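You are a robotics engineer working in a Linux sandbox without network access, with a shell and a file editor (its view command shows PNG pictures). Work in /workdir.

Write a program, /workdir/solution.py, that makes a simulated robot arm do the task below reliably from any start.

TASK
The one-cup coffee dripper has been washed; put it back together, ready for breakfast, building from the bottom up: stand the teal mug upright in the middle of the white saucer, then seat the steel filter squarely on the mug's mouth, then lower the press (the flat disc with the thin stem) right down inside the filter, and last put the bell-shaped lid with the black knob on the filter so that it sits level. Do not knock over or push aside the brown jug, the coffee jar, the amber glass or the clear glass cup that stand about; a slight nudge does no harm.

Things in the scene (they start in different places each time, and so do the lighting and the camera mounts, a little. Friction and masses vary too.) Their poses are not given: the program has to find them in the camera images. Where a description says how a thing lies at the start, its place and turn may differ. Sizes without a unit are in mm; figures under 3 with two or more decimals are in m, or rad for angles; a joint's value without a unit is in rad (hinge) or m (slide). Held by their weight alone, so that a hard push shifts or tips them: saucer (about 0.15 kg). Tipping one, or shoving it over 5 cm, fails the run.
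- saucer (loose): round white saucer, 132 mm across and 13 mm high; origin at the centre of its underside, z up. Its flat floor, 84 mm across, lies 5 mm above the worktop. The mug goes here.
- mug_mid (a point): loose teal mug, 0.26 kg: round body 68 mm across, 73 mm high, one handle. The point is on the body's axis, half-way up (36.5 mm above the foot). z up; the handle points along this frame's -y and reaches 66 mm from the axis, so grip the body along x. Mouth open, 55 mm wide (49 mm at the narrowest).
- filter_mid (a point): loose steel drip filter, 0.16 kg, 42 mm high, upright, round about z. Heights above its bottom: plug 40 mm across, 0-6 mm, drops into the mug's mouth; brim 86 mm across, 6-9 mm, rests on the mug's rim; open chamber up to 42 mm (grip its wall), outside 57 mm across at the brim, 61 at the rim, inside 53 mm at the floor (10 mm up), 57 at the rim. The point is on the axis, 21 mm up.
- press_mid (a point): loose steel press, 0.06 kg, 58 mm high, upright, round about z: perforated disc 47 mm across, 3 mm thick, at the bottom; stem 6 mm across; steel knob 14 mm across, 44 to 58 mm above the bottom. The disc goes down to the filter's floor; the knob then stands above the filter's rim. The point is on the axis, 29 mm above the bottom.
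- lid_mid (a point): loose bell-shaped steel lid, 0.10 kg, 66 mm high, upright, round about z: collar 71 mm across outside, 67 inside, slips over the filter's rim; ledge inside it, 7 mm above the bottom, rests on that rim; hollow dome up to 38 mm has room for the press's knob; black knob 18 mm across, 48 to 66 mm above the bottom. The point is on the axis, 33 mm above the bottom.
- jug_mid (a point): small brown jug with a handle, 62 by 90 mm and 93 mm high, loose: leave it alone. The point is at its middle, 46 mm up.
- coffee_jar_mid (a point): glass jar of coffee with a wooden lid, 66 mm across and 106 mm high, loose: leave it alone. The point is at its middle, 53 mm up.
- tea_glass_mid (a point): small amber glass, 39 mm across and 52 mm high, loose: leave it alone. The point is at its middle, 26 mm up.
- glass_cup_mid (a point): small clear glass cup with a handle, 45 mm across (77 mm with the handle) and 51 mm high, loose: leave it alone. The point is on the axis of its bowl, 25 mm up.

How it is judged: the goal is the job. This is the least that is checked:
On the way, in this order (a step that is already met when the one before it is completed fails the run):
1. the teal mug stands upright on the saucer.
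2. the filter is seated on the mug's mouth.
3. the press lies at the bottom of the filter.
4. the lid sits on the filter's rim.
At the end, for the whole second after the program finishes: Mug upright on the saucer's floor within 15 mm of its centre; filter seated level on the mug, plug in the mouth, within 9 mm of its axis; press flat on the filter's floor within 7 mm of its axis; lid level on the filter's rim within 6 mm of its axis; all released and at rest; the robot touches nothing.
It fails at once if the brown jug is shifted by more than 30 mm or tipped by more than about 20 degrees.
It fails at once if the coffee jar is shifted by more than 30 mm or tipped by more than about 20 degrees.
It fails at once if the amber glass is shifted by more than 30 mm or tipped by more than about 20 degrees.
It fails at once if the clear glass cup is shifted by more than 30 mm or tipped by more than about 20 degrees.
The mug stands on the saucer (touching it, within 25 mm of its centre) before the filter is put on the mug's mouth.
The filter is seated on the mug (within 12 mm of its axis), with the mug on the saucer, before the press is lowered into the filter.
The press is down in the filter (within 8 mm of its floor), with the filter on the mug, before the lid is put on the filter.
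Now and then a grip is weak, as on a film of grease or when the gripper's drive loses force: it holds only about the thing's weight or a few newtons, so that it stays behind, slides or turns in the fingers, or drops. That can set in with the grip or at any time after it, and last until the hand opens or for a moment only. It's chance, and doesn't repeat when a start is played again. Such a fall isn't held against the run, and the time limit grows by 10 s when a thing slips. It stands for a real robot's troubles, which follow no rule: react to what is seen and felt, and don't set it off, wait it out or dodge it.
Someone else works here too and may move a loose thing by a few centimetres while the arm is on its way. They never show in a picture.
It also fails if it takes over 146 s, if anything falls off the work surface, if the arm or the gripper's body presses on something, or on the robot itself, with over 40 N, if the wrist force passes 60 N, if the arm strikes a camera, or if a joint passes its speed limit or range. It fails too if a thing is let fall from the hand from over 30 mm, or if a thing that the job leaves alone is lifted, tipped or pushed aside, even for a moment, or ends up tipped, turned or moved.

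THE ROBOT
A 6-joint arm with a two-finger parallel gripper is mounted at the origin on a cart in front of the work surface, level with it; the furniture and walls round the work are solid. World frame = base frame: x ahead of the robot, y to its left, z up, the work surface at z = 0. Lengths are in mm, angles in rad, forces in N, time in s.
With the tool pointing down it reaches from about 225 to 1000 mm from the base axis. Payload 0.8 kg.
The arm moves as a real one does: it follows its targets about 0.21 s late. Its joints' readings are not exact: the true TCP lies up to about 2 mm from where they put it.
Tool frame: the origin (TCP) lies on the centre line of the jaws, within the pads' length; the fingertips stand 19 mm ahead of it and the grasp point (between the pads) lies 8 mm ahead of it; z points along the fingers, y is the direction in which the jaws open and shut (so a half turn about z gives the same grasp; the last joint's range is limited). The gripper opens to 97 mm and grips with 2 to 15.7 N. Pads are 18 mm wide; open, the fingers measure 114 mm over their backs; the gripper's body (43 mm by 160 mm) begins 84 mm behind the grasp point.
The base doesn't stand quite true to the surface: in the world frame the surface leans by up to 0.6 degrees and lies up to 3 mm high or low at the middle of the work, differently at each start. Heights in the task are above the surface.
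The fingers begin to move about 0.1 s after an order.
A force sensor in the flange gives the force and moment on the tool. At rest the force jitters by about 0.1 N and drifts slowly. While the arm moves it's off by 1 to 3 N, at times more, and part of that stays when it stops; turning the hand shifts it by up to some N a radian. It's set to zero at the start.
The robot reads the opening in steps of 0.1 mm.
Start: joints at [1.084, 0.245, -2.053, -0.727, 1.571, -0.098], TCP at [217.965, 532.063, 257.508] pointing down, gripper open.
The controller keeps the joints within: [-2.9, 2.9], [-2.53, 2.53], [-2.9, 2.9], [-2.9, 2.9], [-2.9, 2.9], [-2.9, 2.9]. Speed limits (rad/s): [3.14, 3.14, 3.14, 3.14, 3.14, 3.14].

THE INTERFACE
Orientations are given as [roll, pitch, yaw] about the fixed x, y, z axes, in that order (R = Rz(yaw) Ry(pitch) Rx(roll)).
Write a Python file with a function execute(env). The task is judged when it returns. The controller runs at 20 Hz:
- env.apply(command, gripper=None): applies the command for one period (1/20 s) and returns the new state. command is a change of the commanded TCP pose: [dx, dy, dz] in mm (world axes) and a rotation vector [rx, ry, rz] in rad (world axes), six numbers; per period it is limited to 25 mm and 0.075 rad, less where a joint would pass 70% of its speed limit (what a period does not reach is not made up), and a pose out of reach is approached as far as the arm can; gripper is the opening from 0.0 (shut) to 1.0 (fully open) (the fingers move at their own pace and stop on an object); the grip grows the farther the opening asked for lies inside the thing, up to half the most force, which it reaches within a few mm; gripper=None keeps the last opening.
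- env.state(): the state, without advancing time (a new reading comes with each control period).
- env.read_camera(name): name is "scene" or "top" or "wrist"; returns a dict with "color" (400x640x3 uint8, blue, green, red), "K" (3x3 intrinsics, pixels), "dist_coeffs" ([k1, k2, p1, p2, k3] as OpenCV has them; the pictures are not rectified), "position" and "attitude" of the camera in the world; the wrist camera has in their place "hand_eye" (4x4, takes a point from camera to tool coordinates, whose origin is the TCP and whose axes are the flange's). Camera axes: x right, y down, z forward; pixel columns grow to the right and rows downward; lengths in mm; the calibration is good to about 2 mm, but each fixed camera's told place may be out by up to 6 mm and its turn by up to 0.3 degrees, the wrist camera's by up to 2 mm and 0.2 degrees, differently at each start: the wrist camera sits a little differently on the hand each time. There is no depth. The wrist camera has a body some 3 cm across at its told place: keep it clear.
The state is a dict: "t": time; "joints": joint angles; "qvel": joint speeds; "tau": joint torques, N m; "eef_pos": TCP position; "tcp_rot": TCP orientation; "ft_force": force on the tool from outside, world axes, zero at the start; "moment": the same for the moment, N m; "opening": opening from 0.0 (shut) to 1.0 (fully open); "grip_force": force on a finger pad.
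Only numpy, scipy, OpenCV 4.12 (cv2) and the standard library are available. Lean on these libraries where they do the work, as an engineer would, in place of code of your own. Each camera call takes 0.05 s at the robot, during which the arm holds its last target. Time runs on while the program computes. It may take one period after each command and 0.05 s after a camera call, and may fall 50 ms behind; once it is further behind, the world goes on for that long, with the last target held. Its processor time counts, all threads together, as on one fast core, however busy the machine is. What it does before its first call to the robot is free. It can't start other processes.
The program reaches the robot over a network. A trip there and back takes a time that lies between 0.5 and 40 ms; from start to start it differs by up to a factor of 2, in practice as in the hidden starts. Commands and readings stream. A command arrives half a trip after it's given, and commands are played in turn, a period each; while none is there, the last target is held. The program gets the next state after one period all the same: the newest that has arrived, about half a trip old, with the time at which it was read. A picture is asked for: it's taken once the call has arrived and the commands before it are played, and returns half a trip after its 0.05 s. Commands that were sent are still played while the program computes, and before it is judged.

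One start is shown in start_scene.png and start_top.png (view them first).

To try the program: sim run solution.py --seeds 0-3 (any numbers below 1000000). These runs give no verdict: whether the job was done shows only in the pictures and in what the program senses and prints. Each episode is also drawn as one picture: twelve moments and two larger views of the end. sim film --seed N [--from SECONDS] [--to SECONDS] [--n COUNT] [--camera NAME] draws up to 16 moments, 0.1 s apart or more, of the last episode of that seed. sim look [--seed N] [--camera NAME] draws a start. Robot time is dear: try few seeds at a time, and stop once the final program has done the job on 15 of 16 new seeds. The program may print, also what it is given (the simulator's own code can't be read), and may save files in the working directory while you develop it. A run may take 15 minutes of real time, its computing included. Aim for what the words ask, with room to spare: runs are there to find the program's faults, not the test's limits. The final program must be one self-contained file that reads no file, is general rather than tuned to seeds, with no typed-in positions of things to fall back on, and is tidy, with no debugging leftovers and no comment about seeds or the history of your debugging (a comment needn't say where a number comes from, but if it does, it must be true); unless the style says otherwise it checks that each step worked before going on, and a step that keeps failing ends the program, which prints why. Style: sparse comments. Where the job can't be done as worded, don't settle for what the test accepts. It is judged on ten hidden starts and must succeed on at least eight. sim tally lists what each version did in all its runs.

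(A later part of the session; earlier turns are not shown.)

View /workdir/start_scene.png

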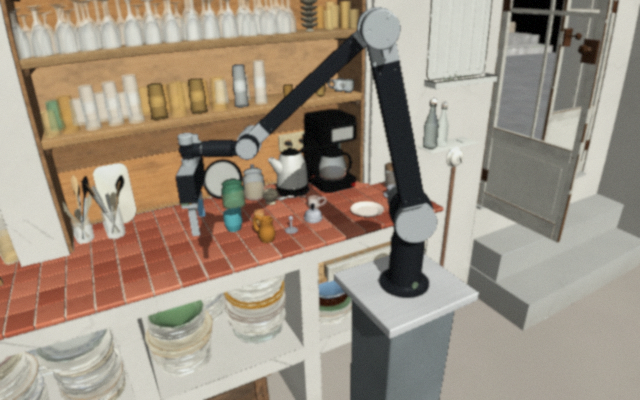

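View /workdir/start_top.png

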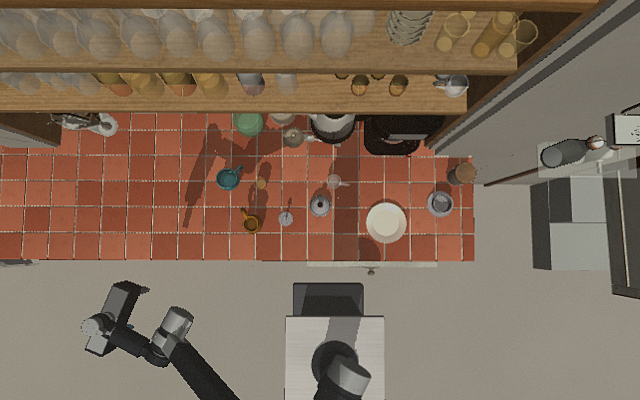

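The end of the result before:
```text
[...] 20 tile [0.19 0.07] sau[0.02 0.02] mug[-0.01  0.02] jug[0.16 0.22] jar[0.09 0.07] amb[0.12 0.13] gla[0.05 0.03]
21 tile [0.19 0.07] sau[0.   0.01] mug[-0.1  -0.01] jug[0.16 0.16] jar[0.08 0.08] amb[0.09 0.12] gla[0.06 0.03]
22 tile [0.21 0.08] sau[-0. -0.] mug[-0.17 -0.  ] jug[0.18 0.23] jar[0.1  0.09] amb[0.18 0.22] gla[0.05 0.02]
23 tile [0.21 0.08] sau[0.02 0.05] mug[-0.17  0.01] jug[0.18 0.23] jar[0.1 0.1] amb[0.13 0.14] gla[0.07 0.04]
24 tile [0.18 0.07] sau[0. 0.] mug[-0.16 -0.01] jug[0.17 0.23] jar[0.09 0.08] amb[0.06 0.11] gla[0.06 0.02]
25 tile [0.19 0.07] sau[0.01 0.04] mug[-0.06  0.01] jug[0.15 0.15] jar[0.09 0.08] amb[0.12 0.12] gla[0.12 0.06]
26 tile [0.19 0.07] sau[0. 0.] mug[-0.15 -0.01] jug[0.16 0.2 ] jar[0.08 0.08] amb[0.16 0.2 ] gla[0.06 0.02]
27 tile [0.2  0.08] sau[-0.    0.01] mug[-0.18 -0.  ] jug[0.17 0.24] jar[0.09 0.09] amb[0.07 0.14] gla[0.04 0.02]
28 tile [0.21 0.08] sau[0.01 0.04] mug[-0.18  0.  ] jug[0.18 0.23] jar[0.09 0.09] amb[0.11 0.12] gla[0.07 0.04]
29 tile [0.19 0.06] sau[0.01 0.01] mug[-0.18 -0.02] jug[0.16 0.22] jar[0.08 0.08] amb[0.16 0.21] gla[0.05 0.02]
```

```bash
cd /workdir; python3 - <<'E'
s=open('part_vision.py').read()
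a=s.index('KINDS = {');b=s.index('COUNTER_X, COUNTER_Y')
s=s[:a]+'''KINDS = {
    "saucer": Kind(66, 13, (0, 0.02), (66, 12), (((66, 12.5),),)),
    "mug": Kind(62, 73, (-0.12, 0), (34, 50),
                (((26, 0), (28.5, 6), (30.5, 12), (32, 18), (33.3, 24), (34, 32), (34, 44), (33.5, 60),
                  (32.4, 72.5)),), ((32.4, 72.5), (29.3, 72.5))),
    "jug": Kind(54, 93, (0.17, 0.22), (31, 60)),
    "jar": Kind(35, 106, (0.09, 0.09), (35, 100)),
    "filter": Kind(43, 42, (0, 0), (43, 10),
                   (((43, 6), (43, 9)), ((28.5, 9), (30.5, 42))), ((28.5, 42),)),
    "lid": Kind(36, 66, (0, 0), (36, 12),
                (((35.5, 0), (35.5, 9)), ((33, 9), (29, 24), (20, 34)), ((6, 48), (9, 53), (9, 61), (6, 66)))),
    "press": Kind(24, 58, (0, 0), (24, 5),
                  (((23.5, 0), (23.5, 3)), ((5, 44), (7, 47), (7, 55), (4.5, 58)))),
    "amber glass": Kind(21, 52, (0.1, 0.13), (19, 25)),
    "glass cup": Kind(50, 51, (0.06, 0.03), (22, 25)),
}

'''+s[b:]
s=s.replace("    radius: float\n","    radius: float       # with any handle\n")
s=s.replace('''        spread = (0.13, 0.09) if name == "mug" else (0.09, 0.09) if name == "jug" else (0.06, 0.06)
        like = np.exp(-0.5 * (((self.tint - kind.tint) / spread) ** 2).sum(-1))
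''','''        spread = (0.05, 0.035) if "glass" in name else (0.055, 0.055)
        like = np.exp(-0.5 * (((self.tint - kind.tint) / spread) ** 2).sum(-1))
''')
s=s.replace("        self.tint = cv2.medianBlur(np.dstack([tint_of(flat), self.grey]), 3)[..., :2]\n","        self.tint = np.clip(ndimage.median_filter(tint_of(flat), (3, 3, 1)), -0.12, 0.22)\n")
s=s.replace("(x < COUNTER_X[1] - 5) & (y >","(x < COUNTER_X[1] - 5) & (y >")
open('part_vision.py','w').write(s)
E
cat > part_robot.py <<'E'


@dataclass(frozen=True)
class Step:
    name: str
    onto: str
    seat: float      # height of its underside above that of the thing it goes on
    entry: float     # how far above the seat it can first catch on a rim
    slack: float     # how far off the axis it may sit
    width: float     # across the part that is gripped
    opening: float   # of the jaws on the way down to it
    tcp: float       # height of the TCP above its underside while it is held


STEPS = (
    Step("mug", "saucer", seat=5, entry=3, slack=8, width=68, opening=97, tcp=42),
    Step("filter", "mug", seat=67, entry=6, slack=6, width=61, opening=88, tcp=36),
    Step("press", "filter", seat=10, entry=32, slack=5, width=14, opening=40, tcp=57),
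    Step("lid", "filter", seat=35, entry=7, slack=4.5, width=18, opening=44, tcp=62),
)

FULL_OPENING = 97
FINGERTIPS = 19
TICK = 0.05
TIME_LIMIT = 146
WRIST_RANGE = 2.86
GOOD_FIT = 0.55


class Trouble(Exception):
    """A step went wrong in a way that another try may cure."""


class Dropped(Trouble):
    pass


class Arm:
    """Moves the hand, always pointing down, and keeps watch on what it holds."""

    def __init__(self, env):
        self.env = env
        self.jaws = FULL_OPENING
        self.held_width = None
        for _ in range(10):
            self.state = env.apply(np.zeros(6), 1.0)
        self.pose = np.r_[self.position, self.state["tcp_rot"][2]]

    @property
    def position(self):
        return np.array(self.state["eef_pos"])

    @property
    def opening(self):
        return self.state["opening"] * FULL_OPENING

    def tick(self, pose=None):
        change = np.zeros(4) if pose is None else np.clip(pose - self.pose, *np.outer((-1, 1), (14.4, 14.4, 14.4, 0.074)) * (1.6, 1.6, 1.6, 1))
        self.state = self.env.apply(np.r_[change[:3], 0, 0, change[3]], self.jaws / FULL_OPENING)
        self.pose = self.pose + change
        if self.held_width is not None and self.opening < self.held_width - 5:
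            self.held_width = None
            raise Dropped("it slipped out of the fingers")

    def wait(self, seconds):
        for _ in range(round(seconds / TICK)):
            self.tick()

    def settle(self, speed=5):
        for _ in range(30):
            before = self.state
            self.tick()
            dt = self.state["t"] - before["t"]
            moved = np.linalg.norm(self.position - before["eef_pos"])
            if dt > 0 and moved < speed * dt and abs(self.state["qvel"][5]) < speed / 150:
                return

    def follow(self, poses, speed, push=None):
        """Run through (x, y, z, yaw) poses. Return False if an upward force over `push` stopped it."""
        poses = np.vstack([self.pose, poses])
        steps = np.diff(poses, axis=0) / (speed, speed, speed, min(1.3, speed / 180))
        times = np.r_[0, np.cumsum(np.linalg.norm(steps, axis=1) + 1e-9)]
        ramp = int(np.clip(speed / 40, 3, 8)) | 1
        ticks = np.arange(-(ramp // 2), times[-1] / TICK + ramp // 2 + 3) * TICK
        track = np.stack([np.interp(ticks, times, column) for column in poses.T], -1)
        track = ndimage.uniform_filter1d(track, ramp, axis=0, mode="nearest")
        track = ndimage.gaussian_filter1d(track, 0.8, axis=0, mode="nearest")
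        track += 1.8 * np.gradient(track, axis=0)  # lead, against the arm's lag
        forces = [self.state["ft_force"][2]] * 2
        for pose in [*track, poses[-1]]:
            self.tick(pose)
            forces.append(self.state["ft_force"][2])
            if push is not None and min(forces[-2:]) - self.zero > push:
                self.tick(np.r_[self.pose[:2], self.position[2], self.pose[3]])
                return False
        return True

    def move(self, position, speed, push=None):
        return self.follow([np.r_[position, self.pose[3]]], speed, push)

    def move_z(self, z, speed, push=None):
        return self.move(np.r_[self.pose[:2], z], speed, push)

    def tare(self):
        forces = []
        for _ in range(4):
            self.tick()
            forces.append(self.state["ft_force"][2])
        self.zero = np.mean(forces)

    def set_jaws(self, opening):
        self.jaws = min(opening, FULL_OPENING)
        self.wait(0.25)
        for _ in range(50):
            before = self.opening
            self.wait(0.1)
            if abs(self.opening - before) < 0.25:
                return

    def wrist_view(self):
        self.settle()
        shot = self.env.read_camera("wrist")
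        self.state = self.env.state()
        return wrist_view(shot, self.state)

    def plan_view(self):
        shot = self.env.read_camera("top")
        return Plan(View(shot, rotation(shot["attitude"]), shot["position"]))


def base_angle(xy):
    """Angle of the first joint; the last joint stands at this less the yaw."""
    return np.arctan2(xy[..., 1], xy[..., 0]) - np.arcsin(56 / np.linalg.norm(xy, axis=-1))


def hand_discs(opening):
    """The hand as discs: x and y from the TCP with x along the yaw, radius, underside above the TCP."""
    fingers = [(0, side * (opening / 2 + 4), 10, -FINGERTIPS) for side in (-1, 1)]
    body = [(0, y, 27, 62) for y in (-60, -30, 0, 30, 60)]
    return np.array(fingers + body + [(71, 5, 22, 112)], float)


def wall_gap(xy, yaw):
    """Room between the hand and the wall, shelf and appliances at the back of the counter."""
    corners = np.vstack([box((-22, 22), (-80, 80), 0)[:, :2], box((-28, 88), (-14, 22), 0)[:, :2]])
    points = xy[..., None, :] + turn(corners, np.asarray(yaw)[..., None])
    return (np.interp(points[..., 1], (-70, -40), (670, 694)) - points[..., 0]).min(-1)


def gaps(xy, yaw, discs, things):
    """Sideways gap from each disc to each thing, and the TCP height at which it would graze its top."""
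    places = np.array(list(things.values()))
    radii, heights = np.array([(KINDS[name].radius, KINDS[name].height) for name in things]).T
    centres = xy[..., None, :] + turn(discs[:, :2], np.asarray(yaw)[..., None])
    gap = np.linalg.norm(centres[..., None, :] - places[:, :2], axis=-1) - radii - discs[:, 2:3]
    return gap, places[:, 2] + heights - discs[:, 3:4]


def crowding(xy, z, yaw, discs, things):
    """A cost that grows as the hand comes near anything, or its last joint near a stop."""
    gap, graze = gaps(xy, yaw, discs, things)
    near = np.clip(25 - np.maximum(gap, 2 * (z - graze)), 0, None).max(-2)
    wall = np.clip(22 - wall_gap(xy, yaw), 0, None)
    return ((near / 12) ** 2).sum(-1) + (wall / 8) ** 3 + 1e4 * (abs(base_angle(xy) - yaw) > WRIST_RANGE)


def hazard(xy, radius, things):
    """How bad a place this is for a thing of this radius to fall."""
    x, y = np.moveaxis(xy, -1, 0)
    cost = (np.clip(COUNTER_X[0] + 75 - x, 0, None) / 22) ** 2 + (np.clip(COUNTER_Y[0] + 75 - y, 0, None) / 22) ** 2
    cost += (np.clip(x - COUNTER_X[1] + 80, 0, None) / 20) ** 2
    for name, place in things.items():
        gap = np.linalg.norm(xy - place[:2], axis=-1) - radius - (KINDS[name].radius + KINDS[name].disc[0]) / 2
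        cost += (1 if name == "saucer" else 3) * np.clip((28 - gap) / 28, 0, 2) ** 2
    return cost


def carry_route(start, goal, radius, things):
    """A smooth way across the counter that keeps a load over free surface where there is any."""
    xs, ys = np.arange(*COUNTER_X, 10.0), np.arange(*COUNTER_Y, 10.0)
    cells = np.stack(np.meshgrid(xs, ys, indexing="ij"), -1).reshape(-1, 2)
    cost = 1 + hazard(cells, radius, things)
    a, b = KDTree(cells).query_pairs(23, output_type="ndarray").T
    weights = np.linalg.norm(cells[a] - cells[b], axis=1) * (cost[a] + cost[b])
    first, last = (np.linalg.norm(cells - end, axis=1).argmin() for end in (start, goal))
    graph = sparse.csr_matrix((weights, (a, b)), shape=(len(cells),) * 2)
    _, towards = dijkstra(graph, directed=False, indices=last, return_predecessors=True)
    route = [first]
    while route[-1] != last:
        route.append(towards[route[-1]])
    route = np.vstack([start, start, cells[route[1:-1]].reshape(-1, 2), goal, goal])
    return np.vstack([start, ndimage.gaussian_filter1d(route, 1.2, axis=0, mode="nearest"), goal])


class Job:
    def __init__(self, env):
        self.arm = Arm(env)
        self.where, self.scores = {}, {}
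        self.built = 0
        self.handle = None
        self.load = None  # discs of the held thing, as for the hand
        plan = self.arm.plan_view()
        for name in KINDS:
            xy, self.scores[name] = plan.find(name, self.where)
            self.where[name] = np.r_[xy, 0]

    def others(self, *names):
        return {name: place for name, place in self.where.items() if name not in names}

    def refresh(self, names):
        """Follow things that have been shifted, as far as the arm lets the top camera see them."""
        plan = self.arm.plan_view()
        for name in names:
            xy, score = plan.find(name, self.others(name), near=self.where[name])
            if score > 0.8 * self.scores[name] and np.linalg.norm(xy - self.where[name][:2]) > 14:
                self.where[name] = np.r_[xy, self.where[name][2]]

    def search(self, name):
        """Draw the hand back and look for a thing all over the counter."""
        y = self.arm.pose[1]
        aside = np.array([COUNTER_X[0] - 30, np.clip(y + np.copysign(200, y), -450, 600)])
        self.travel(aside, 170, base_angle(aside) - np.clip(self.wrist_angle(), -2.5, 2.5))
        self.arm.settle(30)
        xy, score = self.arm.plan_view().find(name, {k: v for k, v in self.others(name).items() if "glass" not in k})
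        self.where[name] = np.r_[xy, 0]

    def wrist_angle(self):
        return base_angle(self.arm.pose[:2]) - self.arm.pose[3]

    def travel(self, goal, z, yaw, step=None):
        """Go to a place, no lower than z and high enough to pass everything, with `step` in hand if given."""
        arm, start = self.arm, self.arm.pose[:2]
        if step:
            things = self.others(step.name)
            discs = np.vstack([hand_discs(step.width), self.load])
            route = carry_route(start, goal, KINDS[step.name].disc[0], things)
            margin, speed, floor = 16, 230, step.tcp + 26
        else:
            things, discs, route = self.where, hand_discs(FULL_OPENING), np.array([start, goal])
            margin, speed, floor = 40, 380, 100
        lengths = np.r_[0, np.cumsum(np.linalg.norm(np.diff(route, axis=0), axis=1) + 1e-6)]
        share = np.linspace(0, 1, int(lengths[-1] / 6 + abs(yaw - arm.pose[3]) * 15) + 2)
        xy = np.stack([np.interp(share * lengths[-1], lengths, column) for column in route.T], -1)
        yaws = base_angle(xy) - np.interp(share, (0, 1), (self.wrist_angle(), base_angle(goal) - yaw))
        room = wall_gap(xy, yaws)
        wanted = np.minimum(25, np.minimum(room[0] + 200 * share, room[-1] + 200 * (1 - share)))
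        xy[:, 0] -= np.clip(wanted - room, 0, None)

        gap, graze = gaps(xy, yaws, discs, things)
        needed = np.maximum(np.where(gap < margin, graze + 16, 0).max((1, 2)), floor)
        needed[-1] = max(needed[-1], z)
        along = np.r_[0, np.cumsum(np.linalg.norm(np.diff(xy, axis=0), axis=1) + 50 * abs(np.diff(yaws)))]
        apart = np.clip(abs(along[:, None] - along) - 15, 0, None)
        heights = (needed - 1.2 * apart).max(1)
        if heights[0] > arm.pose[2] + 2:
            arm.move_z(heights[0], speed * 0.8)
        heights = np.maximum(heights, arm.pose[2] - (1.2 if step else 0.5) * along)
        arm.follow(np.c_[xy, heights, yaws], speed)
        if arm.pose[2] > needed[-1] + 3:
            arm.move_z(needed[-1], speed * 0.6)

    def place_options(self, step):
        """Yaws at the stack, each with its best spot to look at the stack from, and their costs."""
        target, things = self.where[step.onto], self.others(step.name)
        stack = ["saucer"] + [s.name for s in STEPS[:self.built]]
        yaws = base_angle(target[:2]) + np.linspace(-2.8, 2.8, 41)
        cost = crowding(target[:2], target[2] + step.seat + step.tcp, yaws,
                        hand_discs(step.opening), self.others(step.name, *stack))
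        sides = np.linspace(-1.2, 1.2, 9)
        spots = target[:2] - (KINDS[step.name].disc[0] + 40) * unit(yaws[:, None] + sides)
        view_cost = crowding(spots, 400, yaws[:, None], hand_discs(step.width), things) + 2 * sides ** 2
        view_cost += 0.5 * hazard(spots, KINDS[step.name].disc[0], self.others(step.name, *stack))
        view_cost += np.linalg.norm(spots - self.where[step.name][:2], axis=-1) / 200
        return yaws, spots[np.arange(len(yaws)), view_cost.argmin(1)], cost + view_cost.min(1)

    def grip_yaw(self, step):
        place = self.where[step.name]
        yaws = base_angle(place[:2]) + np.linspace(-2.84, 2.84, 115)
        cost = crowding(place[:2], place[2] + step.tcp, yaws, hand_discs(step.opening), self.others(step.name))
        if step.name == "mug" and self.handle is not None:
            askew = np.arcsin(abs(np.sin(yaws - self.handle)))
            cost += 2 * askew ** 2 + (askew / 0.75) ** 8
        later, _, later_cost = self.place_options(step)
        cost += (later_cost + 0.5 * abs(yaws[:, None] - later)).min(1) + 0.5 * abs(yaws - self.arm.pose[3])
        return yaws[cost.argmin()]

    def locate(self, step):
        """Bring the open hand over a thing and measure where it stands."""
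        arm, name = self.arm, step.name
        arm.jaws = FULL_OPENING
        yaw = self.grip_yaw(step)
        for _ in range(4):
            guess = self.where[name]
            self.travel(guess[:2], guess[2] + KINDS[name].height + FINGERTIPS + 20, yaw)
            view = arm.wrist_view()
            fit = fit_outline(view, name, guess, 20, rise=6)
            if fit.support < 0.7:
                fit = max(fit, fit_outline(view, name, guess, 60, rise=12), key=lambda f: f.support)
            if fit.support < GOOD_FIT:
                raise Trouble("it is not standing where it was last seen")
            self.where[name] = fit.position
            if name == "mug":
                self.handle = handle_direction(view, fit.position) or self.handle
            better = self.grip_yaw(step)
            if np.linalg.norm(fit.position[:2] - guess[:2]) < 14 and abs(better - yaw) < 0.2:
                arm.follow([np.r_[fit.position[:2], arm.pose[2], better]], 150)
                return
            yaw = better
        raise Trouble("it does not keep still in the picture")

    def pick(self, step):
        arm, name = self.arm, step.name
        self.locate(step)
        place, above = self.where[name], arm.pose[2]
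        arm.jaws = step.opening
        arm.tare()
        if abs(arm.opening - step.opening) > 10:
            arm.set_jaws(step.opening)
        landed = arm.move_z(place[2] + step.tcp, 70, push=5)
        fit = fit_outline(arm.wrist_view(), name, place, 10)
        if not landed or fit.support < GOOD_FIT or np.linalg.norm(fit.position - place) > 7:
            arm.move_z(above, 100)
            raise Trouble("the fingers did not come down around it")
        self.where[name] = fit.position
        arm.move(fit.position + (0, 0, step.tcp), 30)
        arm.settle()
        arm.set_jaws(0)
        if abs(arm.opening - step.width) > 4:
            self.release(step)
            raise Trouble("the fingers did not close on it as they should")
        arm.held_width = arm.opening
        self.load = [(0, 0, KINDS[name].disc[0], -step.tcp)]
        if name == "mug" and self.handle is not None:
            self.load.append((*(50 * unit(self.handle - arm.pose[3])), 18, -step.tcp))
        arm.move_z(arm.pose[2] + 16, 60)
        if self.in_hand(step, arm.wrist_view()) is None:
            self.put_down(step, fit.position)
            raise Trouble("it did not come up with the hand")

    def in_hand(self, step, view, give=5):
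        """Offset from the TCP to the held thing, or None if it has slid or turned in the fingers."""
        usual = np.array([0, 0, -step.tcp])
        fit = fit_outline(view, step.name, self.arm.position + usual, 6, lean=0.03)
        offset = fit.position - self.arm.position
        if fit.support > GOOD_FIT and fit.tilt < 0.12 and np.linalg.norm(offset - usual) < give:
            return offset
        return None

    def lower(self, z, slow):
        """Go down until the load bears on something; return the TCP's height there."""
        arm = self.arm
        arm.tare()
        if arm.pose[2] < z + slow or arm.move_z(z + slow, 70, push=4):
            if (slow < 15 or arm.move_z(z + 5, 22, push=2.5)):
                arm.move_z(z - 4, 10, push=2)
        arm.settle()
        return arm.position[2]

    def release(self, step):
        self.arm.held_width = None
        self.arm.set_jaws(min(step.opening, step.width + 24))
        self.arm.move_z(self.arm.pose[2] + KINDS[step.name].height - step.tcp + FINGERTIPS + 16, 110)

    def put_down(self, step, place):
        self.lower(place[2] + step.tcp, 30)
        self.where[step.name] = np.r_[self.arm.position[:2], place[2]]
        self.release(step)

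    def sight_target(self, step, view):
        reach = KINDS[step.name].disc[0] + 2
        rim = np.c_[reach * unit(np.linspace(0, 2 * np.pi, 24)), np.full(24, -step.tcp)] + self.arm.position
        view.hide(np.vstack([rim, rim + (0, 0, 12), self.arm.position + box((-20, 20), (-20, 20), 0)]))
        guess = self.where[step.onto]
        fit = fit_outline(view, step.onto, guess, 16, rise=6 if step.onto == "saucer" else 0)
        if fit.support < 0.7:
            fit = max(fit, fit_outline(view, step.onto, guess, 60, rise=6), key=lambda f: f.support)
        return fit

    def place(self, step):
        arm = self.arm
        origin = self.where[step.name]
        stack = ["saucer"] + [s.name for s in STEPS[:self.built]]
        for attempt in range(3):
            yaws, spots, cost = self.place_options(step)
            best = (cost + 0.5 * abs(yaws - arm.pose[3])).argmin()
            top = max(self.where[name][2] + KINDS[name].height for name in stack)
            self.travel(spots[best], top + step.tcp + 14, yaws[best], step)
            view = arm.wrist_view()
            offset = self.in_hand(step, view, give=8)
            target = self.sight_target(step, view)
            if offset is None or target.support < GOOD_FIT:
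                break
            shift = target.position - self.where[step.onto]
            for name in stack:
                self.where[name] = self.where[name] + shift
            if np.linalg.norm(shift[:2]) > 15:
                continue
            goal = target.position + (0, 0, step.seat) - offset
            above = arm.pose[2]
            self.travel(goal[:2], top + step.tcp + 12, arm.pose[3], step)
            arm.settle()
            height = self.lower(goal[2], step.entry + 4) - goal[2]
            print(step.name, "seat error", height)
            if height < 3.5 or attempt == 2:
                self.where[step.name] = target.position + (0, 0, step.seat)
                self.release(step)
                return
            arm.move_z(above, 60)
        self.travel(origin[:2], 0, arm.pose[3], step)
        self.put_down(step, origin)
        raise Trouble("it could not be lined up with the " + step.onto)

    def check(self, step):
        """Look at the thing that was just let go; raise unless it sits where it belongs."""
        arm = self.arm
        seat = self.where[step.onto] + (0, 0, step.seat)
        arm.jaws = FULL_OPENING
        arm.wait(0.4)
        fit = fit_outline(arm.wrist_view(), step.name, seat, 14, lean=0.03)
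        error = fit.position - seat
        print(step.name, "check", error, fit.support, fit.tilt)
        if fit.support > GOOD_FIT:
            self.where[step.name] = fit.position

    def run(self):
        failures = 0
        while self.built < len(STEPS):
            step = STEPS[self.built]
            try:
                self.pick(step)
                self.place(step)
                self.check(step)
                self.built += 1
            except Trouble as trouble:
                print(f"{self.arm.state['t']:.0f} s, {step.name}: {trouble}")
                failures += 1
                if failures > 2:
                    return
                self.arm.set_jaws(FULL_OPENING)
                self.search(step.name)
        self.arm.move_z(self.arm.pose[2] + 20, 100)


def execute(env):
    Job(env).run()
E
sed -i 's/^from scipy.spatial.transform import Rotation/from scipy.spatial import KDTree\nfrom scipy.spatial.transform import Rotation/' part_vision.py
cat > mk.py <<'E'
import sys
src=open('part_vision.py').read()+open('part_robot.py').read()
open('solution.py','w').write(src)
open('dev.py','w').write(src+open('hooks.py').read())
E
cat > hooks.py <<'E'

import pickle,glob,traceback
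np.set_printoptions(precision=1,suppress=True,linewidth=200)
_L=dict(states=[],shots=[],fits=[])
class _Env:
    def __init__(s,e): s.e=e
    def state(s): return s.e.state()
    def apply(s,c,g=None):
        st=s.e.apply(c,g);_L['states'].append((st,np.array(c),g));return st
    def read_camera(s,n):
        r=s.e.read_camera(n);_L['shots'].append((n,r,s.e.state()));return r
_fo=fit_outline
def fit_outline(view,name,guess,reach,*a,**k):
    f=_fo(view,name,guess,reach,*a,**k);st=_L['shots'][-1][2]
    print(f"  {st['t']:.1f} #{len(_L['fits'])} {name} r{reach}",f.position,'d',f.position-guess,f"sup {f.support:.2f} tilt {f.tilt:.2f} open {st['opening']*97:.1f} yaw {st['tcp_rot'][2]:.1f}")
    _L['fits'].append((len(_L['shots'])-1,name,np.array(guess),f.position.copy(),f.axis,f.support,np.packbits(view.clear),reach,a,k));return f
_ex=execute
def execute(env):
    try: _ex(_Env(env))
    except Exception: traceback.print_exc();print(traceback.format_exc())
    key=int(abs(_L['shots'][0][1]['position'][0]*1e4));n=len(glob.glob('d/run_*'))
    pickle.dump(_L,open('d/run_%03d_%d.pkl'%(n,key),'wb'));print('log',n,'end',env.state()['t'])
E
cat > show.py <<'E'
from solution import *
import pickle,glob,sys
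def load(n): return pickle.load(open(glob.glob('d/run_%03d_*'%int(n))[0],'rb'))
def draw(v,n,f,txt='',size=380):
    a=np.cross([0,0,1],f.axis);_,uv,_=project_outline(v,KINDS[n],f.position,Rotation.from_rotvec(a).as_matrix())
    c=((uv.max(0)+uv.min(0))/2).round().clip(0,(639,399));w=int(np.ptp(uv,axis=0).max()/2+22);s=size/(2*w+1)
    im=cv2.resize(cv2.getRectSubPix(v.image,(2*w+1,2*w+1),tuple(c)),(size,size),interpolation=cv2.INTER_CUBIC).clip(0,255).astype('u1')
    for p,ok in zip(uv,v.shows(uv[:,None])[:,0]): cv2.circle(im,((p-c+w+.5)*s).astype(int),1,(0,255,0) if ok else (0,0,255),-1)
    cv2.putText(im,txt,(2,16),0,.55,(0,255,255),2);return im
def view(L,F):
    _,r,st=L['shots'][F[0]];v=wrist_view(r,st);v.clear=np.unpackbits(F[6]).reshape(400,640);return v
def sheet(ims,k=5,f='m.png'):
    ims=ims+[ims[0]*0]*(-len(ims)%k);cv2.imwrite(f,np.vstack([np.hstack(ims[i:i+k]) for i in range(0,len(ims),k)]))
if __name__=='__main__':
    L=load(sys.argv[1]);idx=[int(a) for a in sys.argv[2:]] or range(len(L['fits']))
    sheet([draw(view(L,F),F[1],Fit(*F[3:6]),f'{i} {F[1]} {F[5]:.2f}') for i in idx for F in [L['fits'][i]]])
E
python3 mk.py; python3 t1.py
```

View /workdir/m1.png

```text
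1.0483494260000015
saucer [0.76 0.17] [23  8] [0.9 0.3]
mug [0.32 0.23] [20 20] [0.88 0.79]
jug [0.33 0.25] [15 15] [0.77 0.68]
jar [0.52 0.23] [20 15] [0.69 0.4 ]
filter [0.83 0.29] [17  5] [0.93 0.41]
lid [0.69 0.36] [17 24] [0.9  0.56]
press [0.79 0.34] [17 16] [0.93 0.47]
amber glass [0.48 0.26] [6 8] [0.65 0.53]
glass cup [0.51 0.06] [13 19] [0.61 0.25]
```

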